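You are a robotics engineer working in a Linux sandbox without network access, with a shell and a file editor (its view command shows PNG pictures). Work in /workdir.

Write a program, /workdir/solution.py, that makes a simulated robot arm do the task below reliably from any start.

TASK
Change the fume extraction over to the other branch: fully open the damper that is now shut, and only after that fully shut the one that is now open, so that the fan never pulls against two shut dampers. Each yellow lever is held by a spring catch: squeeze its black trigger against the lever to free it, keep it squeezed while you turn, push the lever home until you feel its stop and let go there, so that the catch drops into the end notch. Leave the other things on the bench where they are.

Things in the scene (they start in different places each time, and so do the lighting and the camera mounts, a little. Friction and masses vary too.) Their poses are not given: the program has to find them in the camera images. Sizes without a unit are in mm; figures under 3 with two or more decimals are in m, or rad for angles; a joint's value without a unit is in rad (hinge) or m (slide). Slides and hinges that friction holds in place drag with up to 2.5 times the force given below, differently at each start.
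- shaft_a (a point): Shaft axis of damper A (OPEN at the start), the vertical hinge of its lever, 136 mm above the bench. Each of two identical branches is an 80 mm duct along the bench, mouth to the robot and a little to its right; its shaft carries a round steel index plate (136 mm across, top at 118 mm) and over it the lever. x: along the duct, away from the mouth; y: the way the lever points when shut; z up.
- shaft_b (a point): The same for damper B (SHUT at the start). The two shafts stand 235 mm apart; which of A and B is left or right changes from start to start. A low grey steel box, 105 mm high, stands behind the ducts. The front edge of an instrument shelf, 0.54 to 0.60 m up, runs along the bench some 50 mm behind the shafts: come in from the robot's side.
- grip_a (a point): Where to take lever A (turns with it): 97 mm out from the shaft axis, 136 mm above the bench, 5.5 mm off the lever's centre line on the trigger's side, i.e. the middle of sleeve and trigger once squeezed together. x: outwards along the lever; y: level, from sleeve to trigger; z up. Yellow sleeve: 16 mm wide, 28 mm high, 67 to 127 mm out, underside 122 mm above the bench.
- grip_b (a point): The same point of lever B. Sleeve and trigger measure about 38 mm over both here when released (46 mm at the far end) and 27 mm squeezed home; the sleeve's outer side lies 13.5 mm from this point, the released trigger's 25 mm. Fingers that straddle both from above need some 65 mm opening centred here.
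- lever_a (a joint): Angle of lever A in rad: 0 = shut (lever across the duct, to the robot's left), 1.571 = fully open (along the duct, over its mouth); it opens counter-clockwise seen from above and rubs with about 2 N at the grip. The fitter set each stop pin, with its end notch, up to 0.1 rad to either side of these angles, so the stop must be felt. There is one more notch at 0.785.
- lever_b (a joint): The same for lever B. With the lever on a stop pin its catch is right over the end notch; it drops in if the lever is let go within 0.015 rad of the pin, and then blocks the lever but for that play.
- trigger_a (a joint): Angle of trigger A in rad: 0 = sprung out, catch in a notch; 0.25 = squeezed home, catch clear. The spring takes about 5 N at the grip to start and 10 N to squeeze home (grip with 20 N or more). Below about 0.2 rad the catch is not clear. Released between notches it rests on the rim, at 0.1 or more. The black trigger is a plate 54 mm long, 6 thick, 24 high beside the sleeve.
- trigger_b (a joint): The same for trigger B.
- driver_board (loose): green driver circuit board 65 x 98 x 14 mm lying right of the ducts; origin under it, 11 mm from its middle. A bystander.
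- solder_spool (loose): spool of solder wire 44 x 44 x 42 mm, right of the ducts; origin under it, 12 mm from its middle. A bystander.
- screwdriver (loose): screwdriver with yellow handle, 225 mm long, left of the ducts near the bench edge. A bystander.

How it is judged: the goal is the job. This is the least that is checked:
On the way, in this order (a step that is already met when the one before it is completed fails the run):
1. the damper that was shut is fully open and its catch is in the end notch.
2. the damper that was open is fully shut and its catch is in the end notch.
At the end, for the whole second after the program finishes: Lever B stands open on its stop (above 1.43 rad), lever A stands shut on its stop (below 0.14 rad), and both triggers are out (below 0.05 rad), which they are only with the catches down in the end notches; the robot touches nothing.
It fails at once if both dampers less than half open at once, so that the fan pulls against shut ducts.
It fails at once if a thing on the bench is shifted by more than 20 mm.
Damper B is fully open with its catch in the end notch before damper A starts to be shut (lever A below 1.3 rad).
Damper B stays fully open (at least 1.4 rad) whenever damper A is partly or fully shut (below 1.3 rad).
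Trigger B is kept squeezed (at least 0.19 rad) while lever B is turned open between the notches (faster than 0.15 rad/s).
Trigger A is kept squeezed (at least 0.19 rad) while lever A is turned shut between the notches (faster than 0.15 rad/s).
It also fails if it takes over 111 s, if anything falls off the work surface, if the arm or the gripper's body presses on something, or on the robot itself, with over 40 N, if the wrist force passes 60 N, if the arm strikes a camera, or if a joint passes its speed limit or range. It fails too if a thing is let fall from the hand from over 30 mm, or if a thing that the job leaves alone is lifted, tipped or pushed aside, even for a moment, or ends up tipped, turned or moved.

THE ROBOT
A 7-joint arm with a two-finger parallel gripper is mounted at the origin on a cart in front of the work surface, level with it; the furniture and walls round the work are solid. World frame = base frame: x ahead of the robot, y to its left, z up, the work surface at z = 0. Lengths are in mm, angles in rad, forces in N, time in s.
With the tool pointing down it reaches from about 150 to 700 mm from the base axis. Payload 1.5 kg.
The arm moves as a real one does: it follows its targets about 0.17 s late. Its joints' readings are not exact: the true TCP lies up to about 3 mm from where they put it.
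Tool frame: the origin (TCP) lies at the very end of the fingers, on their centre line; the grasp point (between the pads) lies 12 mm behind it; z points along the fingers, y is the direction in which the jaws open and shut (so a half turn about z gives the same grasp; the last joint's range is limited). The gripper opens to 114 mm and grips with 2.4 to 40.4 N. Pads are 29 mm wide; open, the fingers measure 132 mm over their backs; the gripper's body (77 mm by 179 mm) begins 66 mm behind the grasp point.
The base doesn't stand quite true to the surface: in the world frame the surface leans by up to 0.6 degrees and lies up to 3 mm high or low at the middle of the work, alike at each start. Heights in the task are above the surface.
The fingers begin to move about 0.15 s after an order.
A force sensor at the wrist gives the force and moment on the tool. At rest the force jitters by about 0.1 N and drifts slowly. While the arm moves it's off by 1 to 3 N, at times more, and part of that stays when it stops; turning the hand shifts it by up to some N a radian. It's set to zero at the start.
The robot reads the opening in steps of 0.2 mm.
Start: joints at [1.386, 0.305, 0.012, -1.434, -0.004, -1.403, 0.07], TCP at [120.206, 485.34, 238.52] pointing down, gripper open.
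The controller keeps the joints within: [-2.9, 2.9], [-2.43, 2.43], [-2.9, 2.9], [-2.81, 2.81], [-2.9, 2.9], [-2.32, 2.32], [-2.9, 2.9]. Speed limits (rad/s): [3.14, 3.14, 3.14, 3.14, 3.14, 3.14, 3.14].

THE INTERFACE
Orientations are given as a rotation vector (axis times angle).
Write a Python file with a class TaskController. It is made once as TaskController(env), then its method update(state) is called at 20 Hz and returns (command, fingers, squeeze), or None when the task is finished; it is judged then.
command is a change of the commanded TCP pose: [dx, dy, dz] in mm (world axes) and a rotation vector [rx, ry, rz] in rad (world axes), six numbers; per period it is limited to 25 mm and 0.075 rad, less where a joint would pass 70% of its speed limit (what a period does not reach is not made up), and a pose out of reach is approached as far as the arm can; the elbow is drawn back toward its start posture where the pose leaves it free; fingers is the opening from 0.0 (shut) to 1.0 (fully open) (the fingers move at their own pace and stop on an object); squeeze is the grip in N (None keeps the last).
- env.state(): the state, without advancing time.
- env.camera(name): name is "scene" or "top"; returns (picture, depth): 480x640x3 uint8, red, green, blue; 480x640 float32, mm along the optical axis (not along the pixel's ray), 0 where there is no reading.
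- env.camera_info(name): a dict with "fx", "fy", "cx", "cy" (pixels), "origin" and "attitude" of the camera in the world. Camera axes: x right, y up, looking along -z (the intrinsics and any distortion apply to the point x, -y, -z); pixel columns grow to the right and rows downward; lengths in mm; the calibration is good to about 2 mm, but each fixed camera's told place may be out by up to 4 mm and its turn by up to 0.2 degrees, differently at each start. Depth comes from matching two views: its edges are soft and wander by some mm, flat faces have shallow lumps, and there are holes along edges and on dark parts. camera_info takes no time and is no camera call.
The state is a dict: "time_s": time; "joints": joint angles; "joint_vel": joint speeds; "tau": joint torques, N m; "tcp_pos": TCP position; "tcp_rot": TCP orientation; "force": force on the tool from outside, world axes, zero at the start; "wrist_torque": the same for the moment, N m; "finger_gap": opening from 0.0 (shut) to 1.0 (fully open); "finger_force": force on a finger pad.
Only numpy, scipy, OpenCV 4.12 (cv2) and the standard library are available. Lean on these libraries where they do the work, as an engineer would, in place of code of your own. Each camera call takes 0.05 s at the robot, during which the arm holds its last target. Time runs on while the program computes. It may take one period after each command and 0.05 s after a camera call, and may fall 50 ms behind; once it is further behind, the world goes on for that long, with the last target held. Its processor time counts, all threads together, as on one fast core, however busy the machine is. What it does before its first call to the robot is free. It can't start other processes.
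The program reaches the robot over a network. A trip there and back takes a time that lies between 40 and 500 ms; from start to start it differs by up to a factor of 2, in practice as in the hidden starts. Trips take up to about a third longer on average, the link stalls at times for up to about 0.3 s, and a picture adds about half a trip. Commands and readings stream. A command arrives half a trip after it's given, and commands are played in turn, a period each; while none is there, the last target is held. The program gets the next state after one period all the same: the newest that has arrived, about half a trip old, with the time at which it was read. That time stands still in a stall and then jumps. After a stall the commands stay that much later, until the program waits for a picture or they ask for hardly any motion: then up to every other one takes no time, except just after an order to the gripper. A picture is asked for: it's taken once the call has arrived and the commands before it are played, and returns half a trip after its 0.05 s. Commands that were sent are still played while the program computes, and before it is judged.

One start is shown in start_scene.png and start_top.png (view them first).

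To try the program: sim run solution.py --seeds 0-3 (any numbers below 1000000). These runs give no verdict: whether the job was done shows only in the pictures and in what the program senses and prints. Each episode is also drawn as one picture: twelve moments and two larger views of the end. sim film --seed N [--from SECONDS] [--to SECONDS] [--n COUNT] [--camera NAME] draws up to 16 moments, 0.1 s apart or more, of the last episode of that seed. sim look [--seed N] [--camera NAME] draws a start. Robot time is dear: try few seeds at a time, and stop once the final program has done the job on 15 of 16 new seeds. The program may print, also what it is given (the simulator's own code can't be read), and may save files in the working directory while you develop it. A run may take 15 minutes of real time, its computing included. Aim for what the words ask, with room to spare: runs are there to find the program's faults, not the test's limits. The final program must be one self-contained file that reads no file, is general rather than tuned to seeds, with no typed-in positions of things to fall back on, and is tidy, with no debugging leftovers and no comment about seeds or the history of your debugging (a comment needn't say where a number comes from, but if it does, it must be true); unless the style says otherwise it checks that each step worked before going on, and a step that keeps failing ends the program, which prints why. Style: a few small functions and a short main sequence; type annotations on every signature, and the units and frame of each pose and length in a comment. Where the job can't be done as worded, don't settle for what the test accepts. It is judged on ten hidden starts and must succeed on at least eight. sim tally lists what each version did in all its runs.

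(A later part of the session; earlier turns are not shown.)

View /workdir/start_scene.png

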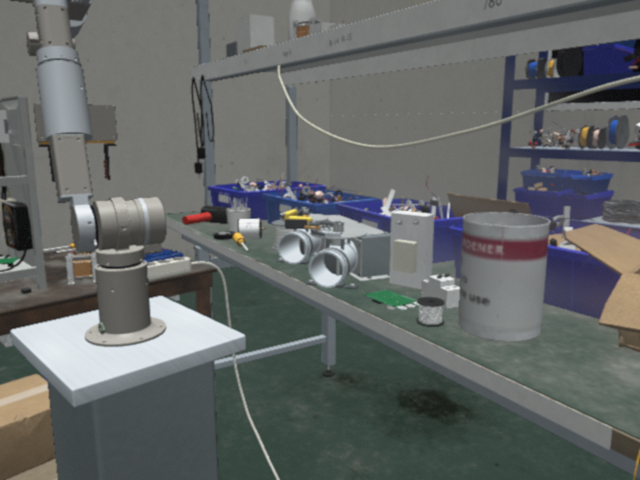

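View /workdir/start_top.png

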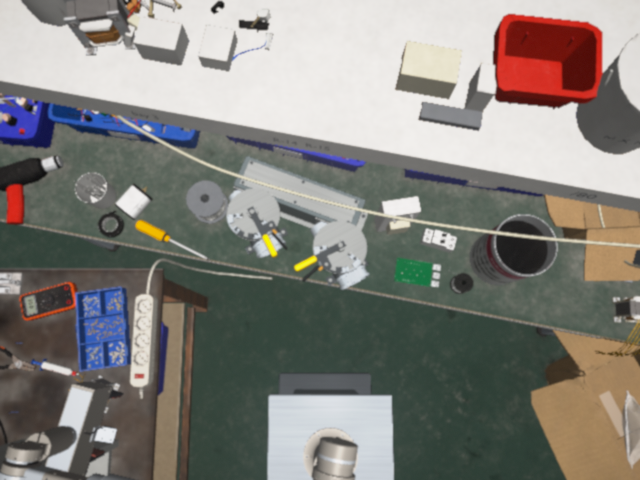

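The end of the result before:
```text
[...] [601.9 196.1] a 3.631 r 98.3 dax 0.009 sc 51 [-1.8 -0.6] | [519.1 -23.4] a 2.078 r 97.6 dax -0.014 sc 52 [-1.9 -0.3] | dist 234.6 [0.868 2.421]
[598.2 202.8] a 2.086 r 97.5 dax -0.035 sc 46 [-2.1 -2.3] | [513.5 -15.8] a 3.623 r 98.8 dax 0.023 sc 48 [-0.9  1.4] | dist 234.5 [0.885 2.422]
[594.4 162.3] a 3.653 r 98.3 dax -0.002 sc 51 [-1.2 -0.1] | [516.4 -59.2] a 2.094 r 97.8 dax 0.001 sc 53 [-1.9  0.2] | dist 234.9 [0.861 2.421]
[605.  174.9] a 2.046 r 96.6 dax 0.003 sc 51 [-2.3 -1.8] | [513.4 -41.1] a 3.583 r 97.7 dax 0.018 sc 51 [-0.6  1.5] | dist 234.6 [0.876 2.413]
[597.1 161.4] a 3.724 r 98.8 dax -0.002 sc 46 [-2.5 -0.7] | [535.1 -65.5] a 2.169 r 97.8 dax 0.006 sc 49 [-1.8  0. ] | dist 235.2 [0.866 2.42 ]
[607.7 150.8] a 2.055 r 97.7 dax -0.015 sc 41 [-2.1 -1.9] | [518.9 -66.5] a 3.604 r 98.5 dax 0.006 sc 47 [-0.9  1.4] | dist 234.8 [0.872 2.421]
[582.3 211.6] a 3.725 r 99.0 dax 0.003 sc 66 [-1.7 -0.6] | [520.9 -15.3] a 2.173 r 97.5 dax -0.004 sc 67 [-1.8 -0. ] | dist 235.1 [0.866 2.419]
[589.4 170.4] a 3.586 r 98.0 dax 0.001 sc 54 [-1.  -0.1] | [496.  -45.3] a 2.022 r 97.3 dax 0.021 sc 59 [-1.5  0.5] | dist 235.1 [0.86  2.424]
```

```bash
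cd /workdir; mkdir -p logs; cat > vision_part.py <<'E'
from dataclasses import dataclass
from typing import Any, Generator, Optional

import cv2
import numpy as np
from scipy import ndimage, optimize
from scipy.spatial.transform import Rotation

# Damper geometry: mm, heights above the bench.
SHAFT_SPACING = 235.0
SHAFT_TOP_Z = 144.0
SLEEVE_TOP_Z = 150.0
GRIP_Z = 136.0
GRIP_RADIUS = 97.0


class StepFailed(Exception):
    """A step did not work; the message says why."""


def unit(angle: Any) -> np.ndarray:
    """Level unit vector(s) at `angle` (rad, counter-clockwise from world x)."""
    return np.stack([np.cos(angle), np.sin(angle)], axis=-1)


@dataclass
class Lever:
    shaft: np.ndarray  # world x, y in mm
    heading: float  # rad from world x to the lever, 0..2 pi

    def point(self, heading: float, side: float) -> np.ndarray:
        """World x, y (mm) at the grip radius, `side` mm off the centre line towards the trigger."""
        return self.shaft + GRIP_RADIUS * unit(heading) + side * unit(heading + np.pi / 2)


def sample(image: np.ndarray, camera: dict, xy: np.ndarray, z: float) -> np.ndarray:
    """Values of a one-channel image at the world points `xy` (n x 2, mm) at height `z` (mm)."""
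    points = np.column_stack([xy, np.full(len(xy), z)]) - camera["origin"]
    x, y, back = Rotation.from_rotvec(camera["attitude"]).inv().apply(points).T
    pixels = [camera["cy"] + camera["fy"] * y / back, camera["cx"] - camera["fx"] * x / back]
    return ndimage.map_coordinates(image, pixels, order=1)


def find_sleeves(picture: np.ndarray, depth: np.ndarray, camera: dict) -> list[tuple[np.ndarray, np.ndarray]]:
    """Middle (world x, y in mm) and unit long axis of each yellow blob of a sleeve's size and height."""
    yellow = cv2.inRange(cv2.cvtColor(picture, cv2.COLOR_RGB2HSV), (20, 140, 100), (38, 255, 255))
    count, labels, stats, _ = cv2.connectedComponentsWithStats(yellow)
    origin, sleeves = camera["origin"], []
    for label in 1 + np.flatnonzero(stats[1:, cv2.CC_STAT_AREA] > 60):
        rows, cols = np.nonzero(labels == label)
        rays = Rotation.from_rotvec(camera["attitude"]).apply(np.column_stack(
            [(cols - camera["cx"]) / camera["fx"], (camera["cy"] - rows) / camera["fy"], -np.ones(len(rows))]))
        heights = (origin[2] + rays[:, 2] * depth[rows, cols])[depth[rows, cols] > 0]
        xy = origin[:2] + rays[:, :2] * (SLEEVE_TOP_Z - origin[2]) / rays[:, 2:]
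        variances, axes = np.linalg.eigh(np.cov(xy.T))
        width, length = np.sqrt(12 * variances)
        if len(heights) > 10 and abs(np.median(heights) - SLEEVE_TOP_Z) < 30 and 45 < length < 75 and 10 < width < 28:
            sleeves.append((xy.mean(axis=0), axes[:, 1]))
    return sleeves


def fit_lever(picture: np.ndarray, camera: dict, middle: np.ndarray, axis: np.ndarray) -> Lever:
    """The lever through a sleeve's top face and the bright shaft end set in its dark bar (world, mm)."""
    red, green, blue = np.moveaxis(picture.astype(np.float32), -1, 0)
    ring = unit(np.linspace(0, 2 * np.pi, 16, endpoint=False))

    def darkness(centre: np.ndarray) -> float:
        around, inside = (sample(blue, camera, centre + r * ring, SHAFT_TOP_Z).mean() for r in (7.5, 2.0))
        return around - inside

    away_from_robot = axis * np.sign(axis[0])
    shaft = optimize.brute(darkness, [(c - 7, c + 7) for c in middle + GRIP_RADIUS * away_from_robot], Ns=8)
    patch = middle + np.mgrid[-40:41, -20:21].reshape(2, -1).T @ np.array([axis, [-axis[1], axis[0]]])
    yellowness = sample(np.minimum(red, green) - blue, camera, patch, SLEEVE_TOP_Z)
    x, y = np.average(patch, axis=0, weights=np.clip(yellowness / yellowness.max() - 0.6, 0, 0.2)) - shaft
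    return Lever(shaft, np.arctan2(y, x) % (2 * np.pi))
E
cat vision_part.py - > exp1.py <<'E'

import pickle,os,time
def down(h): return Rotation.from_euler('z',h-np.pi)*Rotation.from_euler('x',np.pi)
class TaskController:
    def __init__(s,env):
        s.env=env; s.st=env.state(); s.pos=s.st['tcp_pos'].copy(); s.rot=Rotation.from_rotvec(s.st['tcp_rot']); s.gap=114;s.sq=10;s.log=[];s.tag=''
        s.g=s.run()
    def update(s,st):
        s.st=st; c=next(s.g,None)
        s.log.append(dict(st,cp=s.pos.copy(),cr=s.rot.as_rotvec(),gap=s.gap,sq=s.sq,tag=s.tag))
        if c is None: pickle.dump((s.log,s.L.shaft,s.L.heading),open('/workdir/logs/e1.pkl','wb'))
        return c
    def step(s,p,r):
        c=np.r_[p-s.pos,(r*s.rot.inv()).as_rotvec()]; s.pos=p;s.rot=r
        return c,s.gap/114,s.sq
    def move(s,p,r,T):
        p0,r0=s.pos,s.rot; w=(r*r0.inv()).as_rotvec(); n=int(T*20)
        for k in range(1,n+1):
            f=(1-np.cos(np.pi*k/n))/2
            yield s.step(p0+f*(p-p0),Rotation.from_rotvec(f*w)*r0)
    def wait(s,T):
        for _ in range(int(T*20)): yield s.step(s.pos,s.rot)
    def run(s):
        pic,dep=s.env.camera('top');cam=s.env.camera_info('top')
        L=s.L=min([fit_lever(pic,cam,*x) for x in find_sleeves(pic,dep,cam)],key=lambda l:l.heading)
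        h=L.heading; u=np.r_[unit(h),0]; t=np.r_[unit(h+np.pi/2),0]
        s.gap=74;s.tag='go'
        goal=np.r_[L.point(h,15),175]
        yield from s.move(goal+[-50,0,20],down(h),3)
        yield from s.move(goal,down(h),1)
        s.tag='w';yield from s.wait(1.5)
        s.tag='desc';yield from s.move(s.pos-[0,0,50],s.rot,2.5)
        yield from s.wait(1)
        s.tag='touch';s.gap=0;s.sq=2.4;yield from s.wait(2.5)
        g=s.st['finger_gap']*114
        print(g,s.st['force']@t)
        s.tag='centre';yield from s.move(s.pos-t*(g/2-13.5),s.rot,2.5)
        yield from s.wait(1)
        s.tag='squeeze';s.sq=35;yield from s.wait(2)
        for name,d in(('-t',-3*t),('u',2*u),('-u',-2*u)):
            s.tag=name;yield from s.move(s.pos+d,s.rot,.5);yield from s.wait(1)
            yield from s.move(s.pos-d,s.rot,.5);yield from s.wait(.5)
        s.tag='turn'
        c=s.pos-97*u-5.5*t;p0=s.pos;r0=s.rot;a=0
        while a<1.7:
            a+=(0.15 if a<1.35 else 0.03)/20
            Q=Rotation.from_euler('z',a)
            yield s.step(c+Q.apply(p0-c),Q*r0)
            if np.linalg.norm(s.st['force'])>22: break
        s.tag='stop';yield from s.wait(1.5)
        s.tag='rel'
        for g in np.linspace(26,50,60):
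            s.gap=g;yield s.step(s.pos+Q.apply(t)*.2*(g<45),s.rot)
        yield from s.wait(1)
        s.tag='up';yield from s.move(s.pos+[0,0,50],s.rot,1.5)
        yield from s.wait(.5)
E
sim run exp1.py --seeds 0; cat > show.py <<'E'
import pickle,sys,numpy as np
from scipy.spatial.transform import Rotation as R
log,c,h0=pickle.load(open(sys.argv[1],'rb'))
n=int(sys.argv[2])
for i,s in enumerate(log):
    if i%n or s['tag']=='go': continue
    M=R.from_rotvec(s['tcp_rot']).as_matrix(); h=(np.arctan2(M[1,0],M[0,0])+np.pi)
    B=R.from_euler('z',h).as_matrix()
    e=(R.from_rotvec(s['tcp_rot'])*R.from_rotvec(s['cr']).inv()).as_rotvec()
    f=lambda v,k=1:' '.join('%6.*f'%(k,x) for x in v)
    print('%5.2f %-7s h%.3f p'%(s['time_s'],s['tag'],h-h0),f((s['tcp_pos']-np.r_[c,0])@B),'err',f((s['tcp_pos']-s['cp'])@B),f(e@B,3),'F',f(s['force']@B),'M',f(s['wrist_torque']@B,2),'g %.1f ff %.1f'%(s['finger_gap']*114,s['finger_force']))
E
python3 show.py logs/e1.pkl 4
```

```text
seed 0: ran (54.88 s)
  peaks (forces smoothed over 0.04 s; joint_speed as a share of its limit): {'wrist_N': 12.55, 'joint_speed': 0.32}
  printed:
    38.84821428571429 5.421647800471228
seed 0 drawn, picture: /workdir/pics/film_13_0.png
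1 run
 4.47 w       h-0.003 p  110.3   39.9  189.3 err   13.3   24.6   14.3  0.007  0.004 -0.003 F   -1.0    0.6   -0.5 M   0.03   0.06  -0.02 g 74.0 ff 0.0
 4.67 w       h-0.005 p  102.6   25.9  183.3 err    5.7   10.4    8.3  0.005  0.004 -0.005 F   -1.9    0.8   -0.4 M   0.03   0.06  -0.02 g 74.0 ff 0.0
 4.87 w       h-0.004 p   97.3   15.2  178.7 err    0.4   -0.2    3.7  0.003  0.004 -0.004 F   -1.6    0.7    0.0 M   0.05   0.07  -0.02 g 74.0 ff 0.0
 5.07 w       h-0.004 p   95.7   12.0  177.2 err   -1.3   -3.4    2.2  0.004  0.004 -0.004 F   -1.5    0.8   -0.1 M   0.04   0.06  -0.02 g 74.0 ff 0.0
 5.27 w       h-0.004 p   95.8   11.0  176.0 err   -1.2   -4.3    1.0  0.006  0.004 -0.004 F   -1.7    0.6    0.0 M   0.03   0.06  -0.02 g 74.0 ff 0.0
 5.47 w       h-0.003 p   95.8   10.5  175.7 err   -1.1   -4.9    0.7  0.006  0.004 -0.003 F   -1.4    0.7    0.0 M   0.04   0.06  -0.02 g 74.0 ff 0.0
 5.66 w       h-0.004 p   95.7   11.3  176.5 err   -1.3   -4.1    1.5  0.006  0.004 -0.004 F   -1.5    0.5   -0.1 M   0.04   0.06  -0.02 g 74.0 ff 0.0
 5.87 w       h-0.004 p   95.6   11.7  177.0 err   -1.3   -3.7    2.0  0.005  0.004 -0.004 F   -1.5    0.6    0.0 M   0.03   0.06  -0.02 g 74.0 ff 0.0
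 6.07 desc    h-0.004 p   95.6   11.8  177.1 err   -1.3   -3.6    2.5  0.005  0.004 -0.004 F   -1.4    0.5    0.1 M   0.03   0.06  -0.02 g 74.0 ff 0.0
 6.26 desc    h-0.004 p   95.6   11.8  177.1 err   -1.3   -3.6    4.5  0.005  0.004 -0.004 F   -1.4    0.5   -0.1 M   0.04   0.07  -0.02 g 74.0 ff 0.0
 6.47 desc    h-0.004 p   95.6   11.8  177.1 err   -1.3   -3.6    7.8  0.005  0.004 -0.004 F   -1.4    0.6    0.0 M   0.03   0.05  -0.02 g 74.0 ff 0.0
 6.67 desc    h-0.004 p   95.6   11.8  176.7 err   -1.3   -3.6   12.0  0.005  0.004 -0.004 F   -1.6    0.5   -0.1 M   0.03   0.06  -0.02 g 74.0 ff 0.0
 6.86 desc    h-0.004 p   95.6   11.8  175.0 err   -1.3   -3.6   15.8  0.005  0.004 -0.004 F   -1.4    0.7    0.1 M   0.03   0.05  -0.02 g 74.0 ff 0.0
 7.07 desc    h-0.004 p   95.6   11.8  171.8 err   -1.3   -3.6   18.7  0.005  0.004 -0.004 F   -1.4    0.7    0.2 M   0.04   0.06  -0.02 g 74.0 ff 0.0
 7.27 desc    h-0.004 p   95.6   11.8  168.0 err   -1.3   -3.6   21.2  0.004  0.004 -0.004 F   -1.1    0.7   -0.1 M   0.03   0.05  -0.02 g 74.0 ff 0.0
 7.47 desc    h-0.004 p   95.6   11.7  163.7 err   -1.3   -3.7   22.9  0.002  0.003 -0.004 F   -1.5    0.6    0.0 M   0.03   0.07  -0.02 g 74.0 ff 0.0
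 7.67 desc    h-0.004 p   95.6   11.6  158.6 err   -1.4   -3.8   23.3  0.001  0.004 -0.004 F   -1.3    0.6   -0.2 M   0.04   0.06  -0.01 g 74.0 ff 0.0
 7.87 desc    h-0.004 p   95.6   11.8  150.8 err   -1.3   -3.6   20.1  0.004  0.004 -0.004 F   -1.5    0.4    0.3 M   0.02   0.06  -0.02 g 74.0 ff 0.0
 8.07 desc    h-0.004 p   95.6   11.8  144.0 err   -1.3   -3.6   16.6  0.005  0.004 -0.004 F   -1.2    0.5    0.1 M   0.03   0.06  -0.02 g 74.0 ff 0.0
 8.27 desc    h-0.004 p   95.6   11.8  138.2 err   -1.3   -3.6   12.7  0.005  0.004 -0.004 F   -1.4    0.5    0.1 M   0.03   0.06  -0.01 g 74.0 ff 0.0
 8.47 desc    h-0.004 p   95.6   11.8  133.5 err   -1.3   -3.6    8.5  0.005  0.004 -0.004 F   -1.4    0.8    0.2 M   0.03   0.06  -0.02 g 74.0 ff 0.0
 8.65 desc    h-0.004 p   95.6   11.8  130.2 err   -1.3   -3.6    5.2  0.005  0.004 -0.004 F   -1.8    0.7   -0.2 M   0.03   0.06  -0.02 g 74.0 ff 0.0
 8.87 desc    h-0.004 p   95.6   11.8  127.8 err   -1.3   -3.6    2.8  0.005  0.004 -0.004 F   -1.4    0.6   -0.1 M   0.03   0.06  -0.02 g 74.0 ff 0.0
 9.06 desc    h-0.004 p   95.6   11.8  127.1 err   -1.3   -3.6    2.1  0.005  0.004 -0.004 F   -1.4    0.7    0.1 M   0.04   0.06  -0.01 g 74.0 ff 0.0
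 9.27 desc    h-0.004 p   95.6   11.9  126.6 err   -1.3   -3.5    1.6  0.006  0.004 -0.004 F   -1.5    0.4    0.2 M   0.03   0.06  -0.01 g 74.0 ff 0.0
 9.47 touch   h-0.004 p   95.6   11.9  126.3 err   -1.3   -3.5    1.3  0.006  0.004 -0.004 F   -1.6    0.6    0.1 M   0.03   0.07  -0.02 g 74.0 ff 0.0
 9.66 touch   h-0.004 p   95.6   11.9  126.0 err   -1.3   -3.4    1.0  0.007  0.004 -0.004 F   -1.7    0.6    0.1 M   0.03   0.06  -0.02 g 74.0 ff 0.0
 9.86 touch   h-0.004 p   95.6   12.0  125.7 err   -1.3   -3.4    0.7  0.007  0.004 -0.004 F   -1.4    0.8    0.0 M   0.04   0.06  -0.02 g 74.0 ff 0.0
10.06 touch   h-0.004 p   95.6   12.0  125.5 err   -1.3   -3.4    0.5  0.008  0.003 -0.004 F   -1.4    0.3    0.2 M   0.03   0.06  -0.02 g 73.1 ff 0.0
10.25 touch   h-0.004 p   95.6   11.9  126.1 err   -1.3   -3.5    1.1  0.007  0.004 -0.004 F   -1.4    0.8    0.2 M   0.04   0.07  -0.02 g 54.5 ff 0.0
10.47 touch   h0.002 p   95.8   14.3  126.3 err   -1.2   -0.5    1.3  0.015  0.003  0.002 F   -1.2    3.2    0.3 M   0.55   0.01   0.04 g 40.9 ff 2.4
10.67 touch   h-0.002 p   95.8   14.0  126.4 err   -1.2   -1.2    1.4  0.012  0.003 -0.002 F   -1.2    4.5    0.3 M   0.82  -0.02   0.03 g 39.4 ff 2.3
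10.87 touch   h-0.003 p   95.9   13.2  126.5 err   -1.0   -2.1    1.5  0.009  0.003 -0.003 F   -0.9    5.2   -0.1 M   0.90  -0.05   0.03 g 38.3 ff 2.3
11.05 touch   h-0.003 p   96.1   12.6  126.5 err   -0.9   -2.7    1.5  0.008  0.003 -0.003 F   -0.7    5.1   -0.5 M   0.91  -0.07   0.02 g 38.3 ff 2.3
11.27 touch   h-0.004 p   96.1   12.3  126.6 err   -0.8   -3.0    1.6  0.007  0.003 -0.004 F   -0.4    5.4   -0.9 M   0.94  -0.12   0.02 g 38.0 ff 2.3
11.47 touch   h-0.004 p   96.1   12.1  126.6 err   -0.8   -3.3    1.6  0.006  0.003 -0.004 F   -0.3    5.5   -1.4 M   0.93  -0.14   0.02 g 38.3 ff 2.3
11.66 touch   h-0.004 p   96.1   12.0  126.7 err   -0.8   -3.4    1.7  0.006  0.003 -0.004 F   -0.4    5.5   -1.4 M   0.93  -0.13   0.02 g 38.5 ff 2.3
11.87 touch   h-0.004 p   96.1   11.9  126.7 err   -0.8   -3.5    1.7  0.006  0.003 -0.004 F   -0.4    5.6   -1.6 M   0.92  -0.13   0.02 g 38.7 ff 2.3
12.06 centre  h-0.004 p   96.1   11.8  126.7 err   -0.8   -3.5    1.7  0.006  0.003 -0.004 F   -0.3    5.2   -1.8 M   0.92  -0.14   0.02 g 38.8 ff 2.2
12.27 centre  h-0.004 p   96.1   11.9  126.7 err   -0.8   -3.2    1.7  0.006  0.003 -0.004 F   -0.5    5.6   -1.8 M   0.92  -0.15   0.02 g 38.7 ff 2.2
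12.47 centre  h-0.004 p   96.1   11.9  126.7 err   -0.8   -2.7    1.7  0.006  0.003 -0.004 F   -0.2    5.3   -1.7 M   0.92  -0.15   0.02 g 38.7 ff 2.3
12.67 centre  h-0.004 p   96.1   11.9  126.7 err   -0.9   -2.3    1.7  0.006  0.003 -0.004 F   -0.3    5.6   -1.7 M   0.92  -0.14   0.01 g 38.8 ff 2.3
12.87 centre  h-0.004 p   96.1   11.8  126.7 err   -0.8   -1.7    1.7  0.006  0.003 -0.004 F   -0.3    5.4   -1.5 M   0.92  -0.14   0.02 g 39.0 ff 2.3
13.07 centre  h-0.004 p   96.1   11.7  126.7 err   -0.9   -1.0    1.7  0.006  0.003 -0.004 F   -0.3    5.2   -1.4 M   0.93  -0.14   0.01 g 39.0 ff 2.3
13.26 centre  h-0.004 p   96.1   11.7  126.6 err   -0.9   -0.4    1.6  0.006  0.003 -0.004 F   -0.4    5.3   -1.3 M   0.93  -0.15   0.02 g 39.2 ff 2.3
13.47 centre  h-0.004 p   96.1   11.9  126.6 err   -0.9    0.6    1.6  0.007  0.003 -0.004 F   -0.1    5.5   -1.4 M   0.94  -0.16   0.02 g 38.7 ff 2.3
13.66 centre  h-0.004 p   96.1   11.6  126.9 err   -0.9    1.0    1.9  0.007  0.003 -0.004 F   -0.5    5.3   -4.1 M   0.87  -0.09   0.02 g 39.2 ff 2.2
13.86 centre  h-0.004 p   95.7   10.5  127.9 err   -1.3    0.3    2.9  0.005  0.004 -0.004 F   -0.5    5.7   -4.2 M   0.88  -0.07   0.02 g 41.2 ff 2.3
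14.07 centre  h-0.004 p   95.7    8.8  127.8 err   -1.3   -0.9    2.8  0.005  0.004 -0.004 F   -0.3    5.5   -3.5 M   0.89  -0.08   0.02 g 44.4 ff 2.3
14.27 centre  h-0.004 p   95.7    7.4  127.8 err   -1.3   -2.2    2.8  0.004  0.004 -0.004 F   -0.5    5.7   -2.7 M   0.90  -0.10   0.02 g 47.3 ff 2.3
14.46 centre  h-0.004 p   95.7    6.5  127.7 err   -1.3   -3.0    2.7  0.004  0.004 -0.004 F   -0.5    5.5   -1.9 M   0.92  -0.12   0.02 g 49.0 ff 2.3
14.67 centre  h-0.004 p   95.7    6.0  127.6 err   -1.3   -3.5    2.6  0.004  0.004 -0.004 F   -0.5    5.5   -1.0 M   0.94  -0.13   0.01 g 50.2 ff 2.3
14.87 centre  h-0.004 p   95.7    5.7  127.6 err   -1.3   -3.8    2.6  0.004  0.004 -0.004 F   -0.2    5.5   -1.0 M   0.94  -0.14   0.01 g 50.7 ff 2.3
15.06 centre  h-0.004 p   95.7    5.6  127.6 err   -1.3   -3.9    2.6  0.004  0.004 -0.004 F   -0.1    5.4   -1.0 M   0.94  -0.13   0.01 g 50.9 ff 2.3
15.27 centre  h-0.004 p   95.7    5.6  127.6 err   -1.3   -3.9    2.6  0.004  0.004 -0.004 F   -0.4    5.5   -0.8 M   0.94  -0.14   0.01 g 50.9 ff 2.3
15.47 squeeze h-0.004 p   95.7    5.6  127.6 err   -1.3   -3.9    2.6  0.004  0.004 -0.004 F   -0.4    5.5   -0.9 M   0.95  -0.13   0.01 g 50.9 ff 2.3
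15.67 squeeze h-0.004 p   95.7    5.5  127.6 err   -1.3   -3.9    2.6  0.004  0.004 -0.004 F   -0.4    5.5   -0.8 M   0.94  -0.14   0.01 g 51.1 ff 2.3
15.87 squeeze h-0.004 p   95.7    5.5  127.6 err   -1.3   -4.0    2.6  0.004  0.004 -0.004 F   -0.3    5.5   -0.7 M   0.94  -0.14   0.01 g 51.1 ff 2.3
16.07 squeeze h-0.011 p   95.7    6.3  127.4 err   -1.2   -3.9    2.4  0.005  0.004 -0.011 F   -0.5    4.5   -0.7 M   0.86  -0.09  -0.03 g 26.6 ff 34.6
16.27 squeeze h-0.011 p   95.7    6.2  127.4 err   -1.2   -3.9    2.4  0.005  0.003 -0.011 F   -0.4    4.8   -1.6 M   0.91  -0.09  -0.07 g 26.6 ff 34.6
16.47 squeeze h-0.009 p   95.7    6.1  127.4 err   -1.2   -3.9    2.4  0.005  0.003 -0.009 F   -0.1    5.1   -1.3 M   0.97  -0.10  -0.17 g 26.6 ff 34.6
16.66 squeeze h-0.008 p   95.7    6.0  127.4 err   -1.3   -3.9    2.4  0.005  0.003 -0.008 F    0.0    5.2   -1.0 M   1.03  -0.13  -0.24 g 26.6 ff 34.7
16.87 squeeze h-0.008 p   95.7    6.0  127.4 err   -1.3   -3.9    2.4  0.005  0.003 -0.008 F    0.2    5.3   -1.0 M   1.05  -0.13  -0.27 g 26.6 ff 34.7
17.07 squeeze h-0.008 p   95.7    6.0  127.4 err   -1.3   -3.9    2.4  0.005  0.003 -0.008 F    0.0    5.4   -1.0 M   1.06  -0.13  -0.27 g 26.6 ff 34.7
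17.27 squeeze h-0.008 p   95.7    6.0  127.4 err   -1.3   -3.9    2.4  0.005  0.003 -0.008 F    0.2    5.4   -0.9 M   1.07  -0.14  -0.27 g 26.6 ff 34.7
17.46 -t      h-0.008 p   95.7    5.9  127.4 err   -1.3   -3.8    2.4  0.005  0.003 -0.008 F    0.2    5.5   -0.8 M   1.07  -0.14  -0.28 g 26.6 ff 34.7
17.65 -t      h-0.008 p   95.7    5.9  127.4 err   -1.3   -2.4    2.4  0.005  0.003 -0.008 F    0.0    5.6   -0.9 M   1.08  -0.14  -0.28 g 26.6 ff 34.7
17.86 -t      h-0.008 p   95.7    5.9  127.4 err   -1.3   -0.9    2.4  0.005  0.003 -0.008 F    0.2    5.4   -0.9 M   1.09  -0.15  -0.28 g 26.6 ff 34.7
18.07 -t      h-0.008 p   95.7    5.9  127.4 err   -1.3   -0.9    2.4  0.005  0.003 -0.008 F    0.3    5.6   -0.6 M   1.08  -0.14  -0.28 g 26.6 ff 34.7
18.27 -t      h-0.007 p   95.7    5.9  127.4 err   -1.3   -0.9    2.4  0.006  0.003 -0.007 F    0.3    6.9    1.6 M   1.26  -0.22  -0.29 g 26.6 ff 34.7
18.47 -t      h-0.007 p   95.7    5.9  127.4 err   -1.3   -0.9    2.4  0.010  0.003 -0.007 F    0.1    8.9    2.4 M   1.47  -0.30  -0.28 g 26.6 ff 34.7
18.67 -t      h-0.007 p   95.7    5.9  127.4 err   -1.3   -0.9    2.4  0.010  0.003 -0.007 F    0.3    9.4    2.7 M   1.52  -0.32  -0.29 g 26.6 ff 34.7
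18.86 -t      h-0.007 p   95.7    5.9  127.4 err   -1.3   -0.9    2.4  0.010  0.003 -0.007 F    0.3    9.3    2.7 M   1.51  -0.32  -0.29 g 26.6 ff 34.7
19.06 -t      h-0.007 p   95.7    5.9  127.4 err   -1.3   -1.5    2.4  0.010  0.003 -0.007 F    0.2    9.5    2.8 M   1.51  -0.32  -0.29 g 26.6 ff 34.7
19.27 -t      h-0.007 p   95.7    5.9  127.4 err   -1.3   -3.2    2.4  0.011  0.003 -0.007 F    0.2    9.4    2.7 M   1.52  -0.32  -0.29 g 26.6 ff 34.7
19.47 -t      h-0.007 p   95.7    5.9  127.4 err   -1.3   -3.9    2.4  0.011  0.003 -0.007 F    0.3    9.5    2.8 M   1.52  -0.32  -0.29 g 26.6 ff 34.7
19.67 -t      h-0.007 p   95.7    5.9  127.4 err   -1.3   -3.9    2.4  0.011  0.003 -0.007 F    0.4    9.5    2.7 M   1.52  -0.32  -0.29 g 26.6 ff 34.7
19.87 -t      h-0.007 p   95.7    5.9  127.4 err   -1.3   -3.9    2.4  0.010  0.003 -0.007 F    0.2    9.7    4.4 M   1.56  -0.35  -0.29 g 26.6 ff 34.7
20.07 u       h-0.007 p   95.7    5.9  127.3 err   -1.7   -3.9    2.3  0.010  0.003 -0.007 F    0.4    9.4    6.1 M   1.57  -0.36  -0.30 g 26.6 ff 34.7
20.27 u       h-0.007 p   95.7    5.9  127.3 err   -2.8   -3.9    2.3  0.009  0.003 -0.007 F    0.6    9.3    6.2 M   1.56  -0.36  -0.30 g 26.6 ff 34.7
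20.45 u       h-0.007 p   95.7    5.9  127.3 err   -3.3   -3.9    2.3  0.009  0.003 -0.007 F    0.5    9.3    6.3 M   1.57  -0.36  -0.30 g 26.6 ff 34.7
20.67 u       h-0.007 p   95.7    5.9  127.3 err   -3.3   -3.9    2.3  0.009  0.003 -0.007 F    0.6    9.2    6.2 M   1.55  -0.35  -0.29 g 26.6 ff 34.7
20.87 u       h-0.008 p   95.7    6.0  127.3 err   -3.3   -3.9    2.3  0.009  0.003 -0.008 F    0.6    9.2    6.1 M   1.55  -0.35  -0.27 g 26.6 ff 34.7
21.07 u       h-0.008 p   95.7    6.0  127.3 err   -3.2   -3.9    2.3  0.009  0.003 -0.008 F    0.2    9.2    6.1 M   1.54  -0.29  -0.26 g 26.6 ff 34.7
21.27 u       h-0.008 p   95.7    6.0  127.3 err   -3.3   -3.9    2.3  0.009  0.003 -0.008 F    0.3    9.1    6.1 M   1.53  -0.30  -0.25 g 26.6 ff 34.7
21.46 u       h-0.008 p   95.7    6.0  127.3 err   -3.2   -3.9    2.3  0.009  0.003 -0.008 F    0.3    9.1    6.0 M   1.53  -0.30  -0.25 g 26.6 ff 34.7
21.67 u       h-0.008 p   95.7    6.0  127.3 err   -2.3   -3.9    2.3  0.009  0.003 -0.008 F    0.2    9.1    6.1 M   1.53  -0.31  -0.25 g 26.6 ff 34.7
21.87 u       h-0.008 p   95.7    6.0  127.3 err   -1.3   -3.9    2.3  0.009  0.003 -0.008 F    0.1    9.1    6.2 M   1.53  -0.30  -0.25 g 26.6 ff 34.7
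22.07 u       h-0.008 p   95.7    6.0  127.3 err   -1.3   -3.9    2.3  0.009  0.003 -0.008 F    0.1    9.0    6.3 M   1.52  -0.30  -0.25 g 26.6 ff 34.7
22.27 u       h-0.008 p   95.7    6.0  127.3 err   -1.2   -3.9    2.3  0.009  0.003 -0.008 F    0.2    9.1    6.2 M   1.53  -0.30  -0.25 g 26.6 ff 34.7
22.46 -u      h-0.008 p   95.7    6.0  127.3 err   -1.2   -3.9    2.3  0.009  0.003 -0.008 F    0.3    9.1    6.1 M   1.53  -0.30  -0.26 g 26.6 ff 34.7
22.66 -u      h-0.008 p   95.7    5.9  127.3 err   -0.2   -3.9    2.3  0.009  0.003 -0.008 F    0.2    9.2    6.2 M   1.53  -0.29  -0.28 g 26.6 ff 34.7
22.87 -u      h-0.008 p   95.7    5.9  127.3 err    0.7   -3.9    2.3  0.009  0.003 -0.008 F    0.2    8.9    6.2 M   1.53  -0.30  -0.27 g 26.6 ff 34.7
23.07 -u      h-0.008 p   95.7    5.9  127.3 err    0.7   -3.8    2.3  0.009  0.003 -0.008 F    0.3    9.3    6.1 M   1.53  -0.30  -0.28 g 26.6 ff 34.7
23.26 -u      h-0.007 p   95.7    5.9  127.3 err    0.7   -3.8    2.3  0.009  0.002 -0.007 F    1.1    9.1    6.5 M   1.54  -0.44  -0.29 g 26.6 ff 34.7
23.47 -u      h-0.007 p   95.7    5.9  127.3 err    0.7   -3.9    2.3  0.009  0.002 -0.007 F    1.9    9.1    6.8 M   1.55  -0.55  -0.31 g 26.6 ff 34.7
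23.67 -u      h-0.007 p   95.7    5.9  127.3 err    0.7   -3.8    2.3  0.009  0.002 -0.007 F    2.0    9.1    6.7 M   1.55  -0.56  -0.31 g 26.6 ff 34.7
23.86 -u      h-0.007 p   95.7    5.9  127.3 err    0.7   -3.8    2.3  0.009  0.001 -0.007 F    2.0    9.1    6.8 M   1.56  -0.56  -0.32 g 26.6 ff 34.7
< truncated lines 105-152 >
...rn    h1.174 p   98.2    4.1  127.3 err   -0.9  -13.2    2.3  0.004  0.000 -0.108 F    5.9   -0.6    6.8 M  -0.59  -1.28  -0.38 g 26.8 ff 34.8
33.67 turn    h1.205 p   98.2    4.1  127.3 err   -0.9  -13.1    2.3  0.004 -0.000 -0.108 F    5.6   -0.5    6.8 M  -0.63  -1.26  -0.37 g 26.8 ff 34.8
33.86 turn    h1.234 p   98.3    4.0  127.3 err   -0.9  -13.1    2.3  0.004 -0.000 -0.108 F    5.5   -0.7    6.7 M  -0.68  -1.26  -0.35 g 26.8 ff 34.8
34.06 turn    h1.265 p   98.3    4.0  127.3 err   -1.2  -11.3    2.3  0.004 -0.000 -0.090 F    5.4   -0.9    6.7 M  -0.72  -1.25  -0.34 g 26.8 ff 34.8
34.27 turn    h1.297 p   98.3    3.9  127.2 err   -1.6   -8.7    2.2  0.004 -0.000 -0.064 F    5.6   -1.1    6.5 M  -0.76  -1.23  -0.32 g 26.8 ff 34.8
34.47 turn    h1.327 p   98.4    3.9  127.2 err   -1.8   -6.3    2.2  0.004 -0.001 -0.039 F    5.5   -1.4    6.3 M  -0.80  -1.22  -0.30 g 26.8 ff 34.8
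34.67 turn    h1.356 p   98.4    3.8  127.2 err   -2.0   -4.0    2.2  0.004 -0.001 -0.017 F    5.2   -1.8    6.5 M  -0.85  -1.16  -0.28 g 26.8 ff 34.8
34.87 turn    h1.368 p   98.4    3.8  127.2 err   -2.1   -3.4    2.2  0.004  0.000 -0.010 F    4.9   -2.1    5.7 M  -0.88  -1.09  -0.25 g 26.8 ff 34.8
35.07 turn    h1.376 p   98.4    3.9  127.2 err   -2.1   -3.2    2.2  0.003  0.001 -0.009 F    4.5   -2.4    5.2 M  -0.98  -1.00  -0.20 g 26.8 ff 34.7
35.27 turn    h1.382 p   98.4    3.9  127.2 err   -2.1   -3.1    2.2  0.003  0.002 -0.009 F    4.0   -2.4    4.8 M  -1.00  -0.92  -0.19 g 26.8 ff 34.7
35.47 turn    h1.388 p   98.4    3.9  127.2 err   -2.1   -3.1    2.2  0.003  0.002 -0.009 F    3.8   -2.3    4.1 M  -1.00  -0.83  -0.19 g 26.8 ff 34.7
35.67 turn    h1.391 p   98.4    3.9  127.3 err   -2.1   -3.4    2.3  0.002  0.003 -0.012 F    3.0   -2.9    3.6 M  -1.08  -0.76  -0.15 g 26.8 ff 34.7
35.87 turn    h1.393 p   98.4    4.0  127.3 err   -2.0   -3.6    2.3  0.002  0.003 -0.015 F    2.5   -3.5    2.4 M  -1.20  -0.69  -0.10 g 26.8 ff 34.7
36.07 turn    h1.399 p   98.4    4.0  127.3 err   -2.0   -3.6    2.3  0.002  0.003 -0.015 F    2.7   -3.6    2.9 M  -1.21  -0.76  -0.10 g 26.8 ff 34.7
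36.27 turn    h1.405 p   98.4    4.0  127.3 err   -2.0   -3.6    2.3  0.002  0.003 -0.015 F    3.1   -3.5    3.0 M  -1.22  -0.76  -0.10 g 26.8 ff 34.7
36.47 turn    h1.411 p   98.4    3.9  127.3 err   -2.0   -3.6    2.3  0.002  0.003 -0.015 F    2.9   -3.5    2.9 M  -1.22  -0.76  -0.09 g 26.8 ff 34.7
36.67 turn    h1.417 p   98.4    3.9  127.3 err   -2.0   -3.6    2.3  0.002  0.003 -0.015 F    3.0   -3.6    2.8 M  -1.23  -0.76  -0.09 g 26.6 ff 34.7
36.87 turn    h1.423 p   98.4    3.9  127.3 err   -2.0   -3.6    2.3  0.002  0.003 -0.015 F    3.2   -3.6    3.0 M  -1.24  -0.76  -0.09 g 26.6 ff 34.7
37.07 turn    h1.429 p   98.4    3.9  127.2 err   -2.1   -3.6    2.2  0.002  0.003 -0.015 F    2.9   -3.5    3.0 M  -1.22  -0.76  -0.09 g 26.6 ff 34.7
37.27 turn    h1.436 p   98.4    3.9  127.2 err   -2.0   -3.5    2.2  0.003  0.003 -0.015 F    2.9   -3.5    3.1 M  -1.24  -0.76  -0.08 g 26.6 ff 34.7
37.46 turn    h1.441 p   98.4    3.9  127.2 err   -2.0   -3.5    2.2  0.003  0.003 -0.015 F    3.0   -3.4    3.1 M  -1.24  -0.76  -0.08 g 26.6 ff 34.7
37.67 turn    h1.448 p   98.4    3.9  127.2 err   -2.1   -3.5    2.2  0.003  0.003 -0.015 F    3.0   -3.5    3.1 M  -1.24  -0.77  -0.09 g 26.6 ff 34.7
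37.85 turn    h1.453 p   98.4    3.8  127.2 err   -2.0   -3.6    2.2  0.003  0.003 -0.015 F    3.2   -3.4    3.2 M  -1.24  -0.76  -0.09 g 26.8 ff 34.7
38.07 turn    h1.460 p   98.4    3.8  127.2 err   -2.1   -3.5    2.2  0.003  0.003 -0.015 F    3.1   -3.6    3.1 M  -1.23  -0.78  -0.11 g 26.8 ff 34.7
38.27 turn    h1.465 p   98.4    3.8  127.2 err   -2.1   -3.6    2.2  0.003  0.003 -0.015 F    2.9   -3.3    3.0 M  -1.21  -0.77  -0.11 g 26.8 ff 34.7
38.47 turn    h1.471 p   98.4    3.8  127.2 err   -2.1   -3.6    2.2  0.003  0.003 -0.015 F    3.0   -3.2    3.1 M  -1.20  -0.78  -0.12 g 26.8 ff 34.7
38.66 turn    h1.477 p   98.4    3.7  127.2 err   -2.1   -3.6    2.2  0.004  0.003 -0.016 F    3.1   -3.3    3.1 M  -1.19  -0.79  -0.14 g 26.8 ff 34.7
38.87 turn    h1.483 p   98.4    3.7  127.2 err   -2.1   -3.7    2.2  0.004  0.003 -0.015 F    3.0   -3.0    3.1 M  -1.17  -0.80  -0.16 g 26.8 ff 34.7
39.07 turn    h1.488 p   98.4    3.7  127.2 err   -2.1   -3.7    2.2  0.004  0.002 -0.016 F    3.3   -3.3    3.4 M  -1.20  -0.84  -0.14 g 26.8 ff 34.7
39.27 turn    h1.494 p   98.4    3.7  127.2 err   -2.1   -3.7    2.2  0.004  0.002 -0.016 F    3.4   -3.4    3.2 M  -1.21  -0.85  -0.13 g 26.8 ff 34.7
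39.47 turn    h1.500 p   98.4    3.7  127.2 err   -2.0   -3.6    2.2  0.004  0.002 -0.016 F    3.5   -3.4    3.4 M  -1.21  -0.83  -0.13 g 26.8 ff 34.7
39.67 turn    h1.507 p   98.4    3.7  127.2 err   -2.0   -3.6    2.2  0.004  0.002 -0.016 F    3.4   -3.3    3.4 M  -1.22  -0.83  -0.13 g 26.8 ff 34.7
39.87 turn    h1.513 p   98.4    3.6  127.2 err   -2.0   -3.6    2.2  0.004  0.002 -0.016 F    3.4   -3.3    3.4 M  -1.23  -0.82  -0.12 g 26.8 ff 34.7
40.07 turn    h1.519 p   98.4    3.6  127.2 err   -2.0   -3.6    2.2  0.004  0.002 -0.016 F    3.4   -3.4    3.2 M  -1.23  -0.81  -0.12 g 26.8 ff 34.7
40.27 turn    h1.525 p   98.4    3.6  127.2 err   -2.0   -3.6    2.2  0.004  0.002 -0.016 F    3.5   -3.5    3.4 M  -1.23  -0.81  -0.12 g 26.8 ff 34.7
40.47 turn    h1.531 p   98.4    3.6  127.2 err   -2.0   -3.6    2.2  0.004  0.002 -0.016 F    3.1   -3.5    3.3 M  -1.24  -0.80  -0.12 g 26.8 ff 34.7
40.67 turn    h1.537 p   98.4    3.6  127.2 err   -2.0   -3.5    2.2  0.004  0.002 -0.016 F    3.2   -3.5    3.3 M  -1.24  -0.80  -0.12 g 26.8 ff 34.7
40.87 turn    h1.543 p   98.4    3.6  127.2 err   -2.0   -3.5    2.2  0.004  0.002 -0.016 F    3.2   -3.8    3.3 M  -1.25  -0.79  -0.12 g 26.8 ff 34.7
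41.07 turn    h1.549 p   98.4    3.6  127.2 err   -2.0   -3.5    2.2  0.004  0.002 -0.015 F    3.3   -3.4    3.5 M  -1.25  -0.79  -0.11 g 26.8 ff 34.7
41.27 turn    h1.555 p   98.4    3.6  127.2 err   -2.0   -3.5    2.2  0.004  0.002 -0.015 F    3.1   -3.5    3.3 M  -1.26  -0.78  -0.11 g 26.8 ff 34.7
41.46 turn    h1.561 p   98.4    3.5  127.2 err   -2.0   -3.5    2.2  0.004  0.002 -0.016 F    3.1   -3.4    3.0 M  -1.26  -0.77  -0.11 g 26.8 ff 34.7
41.67 turn    h1.567 p   98.4    3.5  127.2 err   -2.0   -3.5    2.2  0.004  0.002 -0.015 F    3.0   -3.5    3.2 M  -1.27  -0.76  -0.11 g 26.8 ff 34.7
41.86 turn    h1.573 p   98.4    3.5  127.2 err   -2.0   -3.5    2.2  0.004  0.002 -0.015 F    3.4   -3.6    3.4 M  -1.27  -0.76  -0.11 g 26.8 ff 34.7
42.06 turn    h1.579 p   98.4    3.5  127.1 err   -2.0   -3.5    2.1  0.004  0.002 -0.015 F    3.0   -3.4    3.4 M  -1.27  -0.76  -0.10 g 26.8 ff 34.7
42.27 turn    h1.585 p   98.4    3.5  127.1 err   -2.0   -3.4    2.1  0.004  0.002 -0.015 F    3.0   -3.5    3.4 M  -1.27  -0.75  -0.10 g 26.8 ff 34.7
42.47 turn    h1.591 p   98.4    3.5  127.1 err   -2.0   -3.4    2.1  0.004  0.002 -0.015 F    3.1   -3.6    3.3 M  -1.27  -0.74  -0.10 g 26.8 ff 34.7
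42.67 turn    h1.597 p   98.4    3.6  127.1 err   -2.1   -3.4    2.1  0.004  0.002 -0.016 F    2.9   -3.2    3.1 M  -1.25  -0.73  -0.14 g 26.6 ff 34.8
42.87 turn    h1.603 p   98.4    3.6  127.1 err   -2.1   -3.3    2.1  0.004  0.002 -0.015 F    2.7   -3.6    3.2 M  -1.27  -0.72  -0.10 g 26.6 ff 34.8
43.07 turn    h1.609 p   98.4    3.5  127.1 err   -2.1   -3.3    2.1  0.004  0.002 -0.015 F    2.9   -3.7    3.2 M  -1.28  -0.72  -0.10 g 26.6 ff 34.8
43.27 turn    h1.616 p   98.4    3.5  127.1 err   -2.1   -3.3    2.1  0.004  0.002 -0.015 F    3.0   -3.6    3.2 M  -1.28  -0.71  -0.10 g 26.6 ff 34.8
43.47 turn    h1.621 p   98.4    3.5  127.1 err   -2.1   -3.3    2.1  0.004  0.002 -0.016 F    2.8   -3.8    3.1 M  -1.29  -0.70  -0.12 g 26.6 ff 34.8
43.67 turn    h1.625 p   98.4    3.4  127.1 err   -2.0   -3.6    2.1  0.003  0.002 -0.017 F    3.1   -4.0    3.4 M  -1.32  -0.69  -0.16 g 26.6 ff 34.8
43.85 turn    h1.629 p   98.4    3.3  127.1 err   -2.0   -3.8    2.1  0.003  0.002 -0.019 F    3.2   -4.5    3.4 M  -1.34  -0.69  -0.21 g 26.8 ff 34.8
44.07 turn    h1.634 p   98.4    3.2  127.1 err   -2.0   -4.0    2.1  0.003  0.002 -0.020 F    3.2   -4.7    3.4 M  -1.37  -0.68  -0.27 g 26.8 ff 34.8
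44.27 turn    h1.638 p   98.4    3.1  127.1 err   -2.0   -4.3    2.1  0.002  0.002 -0.022 F    3.3   -5.2    3.5 M  -1.40  -0.69  -0.31 g 26.8 ff 34.8
44.47 turn    h1.643 p   98.4    3.0  127.1 err   -2.0   -4.5    2.1  0.002  0.001 -0.024 F    3.5   -5.5    3.6 M  -1.43  -0.67  -0.36 g 26.8 ff 34.8
44.66 turn    h1.647 p   98.4    2.9  127.0 err   -2.0   -4.8    2.0  0.001  0.001 -0.026 F    3.3   -5.7    3.6 M  -1.46  -0.67  -0.41 g 26.8 ff 34.8
44.87 turn    h1.652 p   98.4    2.8  127.0 err   -2.0   -5.0    2.0  0.001  0.001 -0.027 F    3.6   -6.2    3.7 M  -1.49  -0.66  -0.46 g 26.8 ff 34.8
45.07 turn    h1.656 p   98.4    2.7  127.0 err   -1.9   -5.2    2.0  0.000  0.001 -0.029 F    3.6   -6.5    3.9 M  -1.53  -0.65  -0.52 g 26.8 ff 34.9
45.27 turn    h1.660 p   98.4    2.6  127.0 err   -1.9   -5.5    2.0 -0.000  0.001 -0.030 F    3.8   -7.0    4.0 M  -1.56  -0.65  -0.56 g 26.8 ff 34.9
45.46 turn    h1.664 p   98.4    2.5  127.0 err   -1.9   -5.8    2.0 -0.001  0.001 -0.032 F    3.9   -7.3    4.0 M  -1.60  -0.64  -0.61 g 26.8 ff 34.9
45.66 stop    h1.669 p   98.4    2.4  127.0 err   -1.9   -5.9    2.0 -0.002  0.001 -0.032 F    3.9   -7.6    4.1 M  -1.63  -0.64  -0.65 g 26.8 ff 34.9
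45.87 stop    h1.673 p   98.4    2.3  127.0 err   -1.9   -5.5    2.0 -0.002  0.001 -0.028 F    3.9   -8.0    4.2 M  -1.67  -0.63  -0.71 g 26.8 ff 35.0
46.07 stop    h1.678 p   98.4    2.2  127.0 err   -2.0   -5.2    2.0 -0.003  0.001 -0.023 F    4.0   -8.6    4.1 M  -1.71  -0.62  -0.76 g 26.8 ff 35.0
46.27 stop    h1.682 p   98.4    2.1  127.0 err   -2.0   -4.8    2.0 -0.003  0.001 -0.019 F    4.1   -8.7    4.5 M  -1.75  -0.62  -0.80 g 26.8 ff 35.0
46.46 stop    h1.685 p   98.4    2.0  127.0 err   -2.0   -4.7    2.0 -0.003  0.001 -0.016 F    4.2   -8.8    4.5 M  -1.72  -0.65  -0.85 g 27.0 ff 35.1
46.67 stop    h1.685 p   98.4    2.0  127.0 err   -2.0   -4.7    2.0 -0.004  0.001 -0.016 F    4.6   -8.7    4.8 M  -1.68  -0.68  -0.87 g 27.0 ff 35.1
46.87 stop    h1.685 p   98.4    2.0  127.0 err   -2.0   -4.7    2.0 -0.004  0.001 -0.016 F    4.5   -8.8    4.7 M  -1.69  -0.68  -0.86 g 27.0 ff 35.1
47.07 stop    h1.685 p   98.4    2.0  127.0 err   -2.0   -4.6    2.0 -0.004  0.001 -0.016 F    4.5   -9.1    4.8 M  -1.73  -0.67  -0.85 g 26.8 ff 35.1
47.27 rel     h1.685 p   98.4    2.0  127.0 err   -2.0   -5.2    2.0 -0.005  0.001 -0.016 F    4.4   -9.2    4.8 M  -1.76  -0.65  -0.84 g 26.8 ff 35.1
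47.46 rel     h1.685 p   98.4    2.0  126.9 err   -2.0   -6.0    1.9 -0.005  0.001 -0.016 F    4.3   -9.6    5.0 M  -1.78  -0.65  -0.82 g 26.8 ff 35.1
47.67 rel     h1.685 p   98.4    2.1  126.9 err   -2.0   -6.7    1.9 -0.005  0.001 -0.016 F    4.4   -9.6    4.9 M  -1.81  -0.64  -0.81 g 26.8 ff 35.0
47.87 rel     h1.686 p   98.4    2.1  126.9 err   -2.0   -7.5    1.9 -0.006  0.001 -0.015 F    4.5   -9.9    5.1 M  -1.83  -0.65  -0.80 g 26.8 ff 35.0
48.07 rel     h1.696 p   98.4    1.7  126.9 err   -2.1   -7.7    1.9 -0.005  0.000 -0.005 F    3.8   -8.9    4.8 M  -1.82  -0.75  -0.54 g 28.3 ff 14.7
48.27 rel     h1.708 p   98.2    1.1  126.9 err   -2.4   -7.8    1.9 -0.004  0.000  0.007 F    3.8   -8.5    4.9 M  -1.79  -0.77  -0.22 g 30.0 ff 10.5
48.47 rel     h1.711 p   98.1    1.5  126.8 err   -2.5   -7.9    1.8 -0.003 -0.000  0.010 F    3.4   -8.0    4.5 M  -1.71  -0.77  -0.14 g 31.6 ff 8.3
48.67 rel     h1.716 p   97.9    1.7  126.8 err   -2.8   -8.0    1.8 -0.002 -0.000  0.015 F    3.5   -7.9    4.6 M  -1.65  -0.78  -0.04 g 33.1 ff 4.0
48.87 rel     h1.716 p   97.9    2.4  126.8 err   -2.8   -8.1    1.8 -0.002 -0.000  0.015 F    3.5   -7.7    4.6 M  -1.67  -0.77  -0.04 g 34.6 ff 4.0
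49.07 rel     h1.716 p   97.9    3.2  126.8 err   -2.8   -8.1    1.8 -0.002 -0.000  0.015 F    3.4   -7.7    4.7 M  -1.68  -0.77  -0.03 g 36.3 ff 4.0
49.27 rel     h1.716 p   97.9    4.0  126.8 err   -2.8   -8.1    1.8 -0.002 -0.000  0.015 F    3.5   -8.1    4.4 M  -1.68  -0.77  -0.04 g 38.0 ff 4.0
49.46 rel     h1.717 p   97.9    4.8  126.8 err   -2.8   -8.1    1.8 -0.002 -0.000  0.016 F    3.5   -7.8    4.5 M  -1.69  -0.76  -0.04 g 39.5 ff 4.0
49.65 rel     h1.717 p   97.9    5.5  126.8 err   -2.8   -7.3    1.8 -0.002 -0.000  0.016 F    3.3   -8.2    4.5 M  -1.69  -0.76  -0.03 g 41.1 ff 4.0
49.86 rel     h1.717 p   97.9    6.4  126.8 err   -2.8   -6.5    1.8 -0.002 -0.000  0.016 F    3.4   -8.0    4.4 M  -1.69  -0.75  -0.03 g 42.8 ff 4.0
50.07 rel     h1.717 p   97.9    7.2  126.8 err   -2.8   -5.6    1.8 -0.002 -0.000  0.016 F    3.2   -7.8    4.3 M  -1.68  -0.75  -0.03 g 44.4 ff 4.0
50.27 rel     h1.717 p   97.9    8.0  126.9 err   -2.8   -4.8    1.9 -0.001  0.000  0.016 F    3.2   -7.1    4.1 M  -1.57  -0.71  -0.02 g 46.1 ff 3.7
50.47 rel     h1.716 p   97.9    8.7  126.9 err   -2.9   -4.2    1.9  0.000  0.000  0.015 F    3.0   -6.6    3.8 M  -1.45  -0.65  -0.01 g 47.7 ff 3.4
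50.66 rel     h1.716 p   97.9    9.3  126.9 err   -2.9   -3.6    1.9  0.001  0.001  0.015 F    2.4   -6.2    3.3 M  -1.34  -0.59  -0.01 g 49.2 ff 3.1
50.73 rel     h1.716 p   97.9    9.5  127.0 err   -2.9   -3.5    2.0  0.001  0.001  0.015 F    2.5   -6.2    3.5 M  -1.33  -0.56  -0.01 g 49.9 ff 3.1
51.07 rel     h1.715 p   97.9    9.6  127.0 err   -2.9   -3.4    2.0  0.001  0.001  0.014 F    2.4   -6.0    3.3 M  -1.31  -0.55  -0.01 g 50.0 ff 3.0
51.25 up      h1.715 p   97.9    9.6  127.0 err   -2.9   -3.4    0.7  0.001  0.001  0.014 F    2.3   -5.8    3.2 M  -1.31  -0.55  -0.01 g 50.0 ff 3.0
51.46 up      h1.715 p   97.9    9.6  127.0 err   -2.9   -3.4   -4.5  0.001  0.001  0.014 F    2.4   -6.1    3.2 M  -1.31  -0.55  -0.02 g 50.0 ff 3.0
51.67 up      h1.716 p   97.9    9.6  127.0 err   -2.9   -3.4  -12.9  0.001  0.001  0.015 F    2.4   -6.1    3.0 M  -1.31  -0.56  -0.02 g 50.0 ff 3.0
51.87 up      h1.716 p   97.9    9.6  127.1 err   -2.9   -3.4  -22.9  0.001  0.001  0.015 F    2.0   -5.7   -0.4 M  -1.17  -0.44  -0.02 g 50.0 ff 2.9
52.07 up      h1.715 p   97.7    9.5  128.5 err   -3.0   -3.6  -31.7 -0.001 -0.001  0.014 F   -0.0   -5.2   -5.6 M  -0.94   0.00  -0.07 g 50.0 ff 2.7
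52.27 up      h1.714 p   97.6    9.6  133.2 err   -3.1   -3.6  -35.4 -0.003 -0.005  0.013 F   -0.3   -5.3   -6.1 M  -0.96   0.13  -0.09 g 50.0 ff 2.8
52.47 up      h1.713 p   97.7    9.8  142.4 err   -3.0   -3.4  -31.4 -0.003 -0.006  0.012 F   -0.4   -5.3   -5.4 M  -1.05   0.13  -0.09 g 50.0 ff 3.0
52.67 up      h1.715 p   95.6   19.5  156.9 err   -5.1    6.5  -18.1  0.014  0.007  0.014 F   -2.4    0.5    0.3 M   0.03   0.14   0.00 g 50.0 ff 0.0
52.87 up      h1.700 p   96.6   18.6  168.3 err   -3.9    4.1   -6.7  0.010  0.005 -0.001 F   -0.8    0.2    0.1 M  -0.01   0.02  -0.01 g 50.0 ff 0.0
53.07 up      h1.698 p   97.5   17.9  174.8 err   -3.0    3.1   -0.2  0.007  0.003 -0.003 F   -0.3    0.4    0.2 M   0.02   0.00  -0.01 g 50.0 ff 0.0
```

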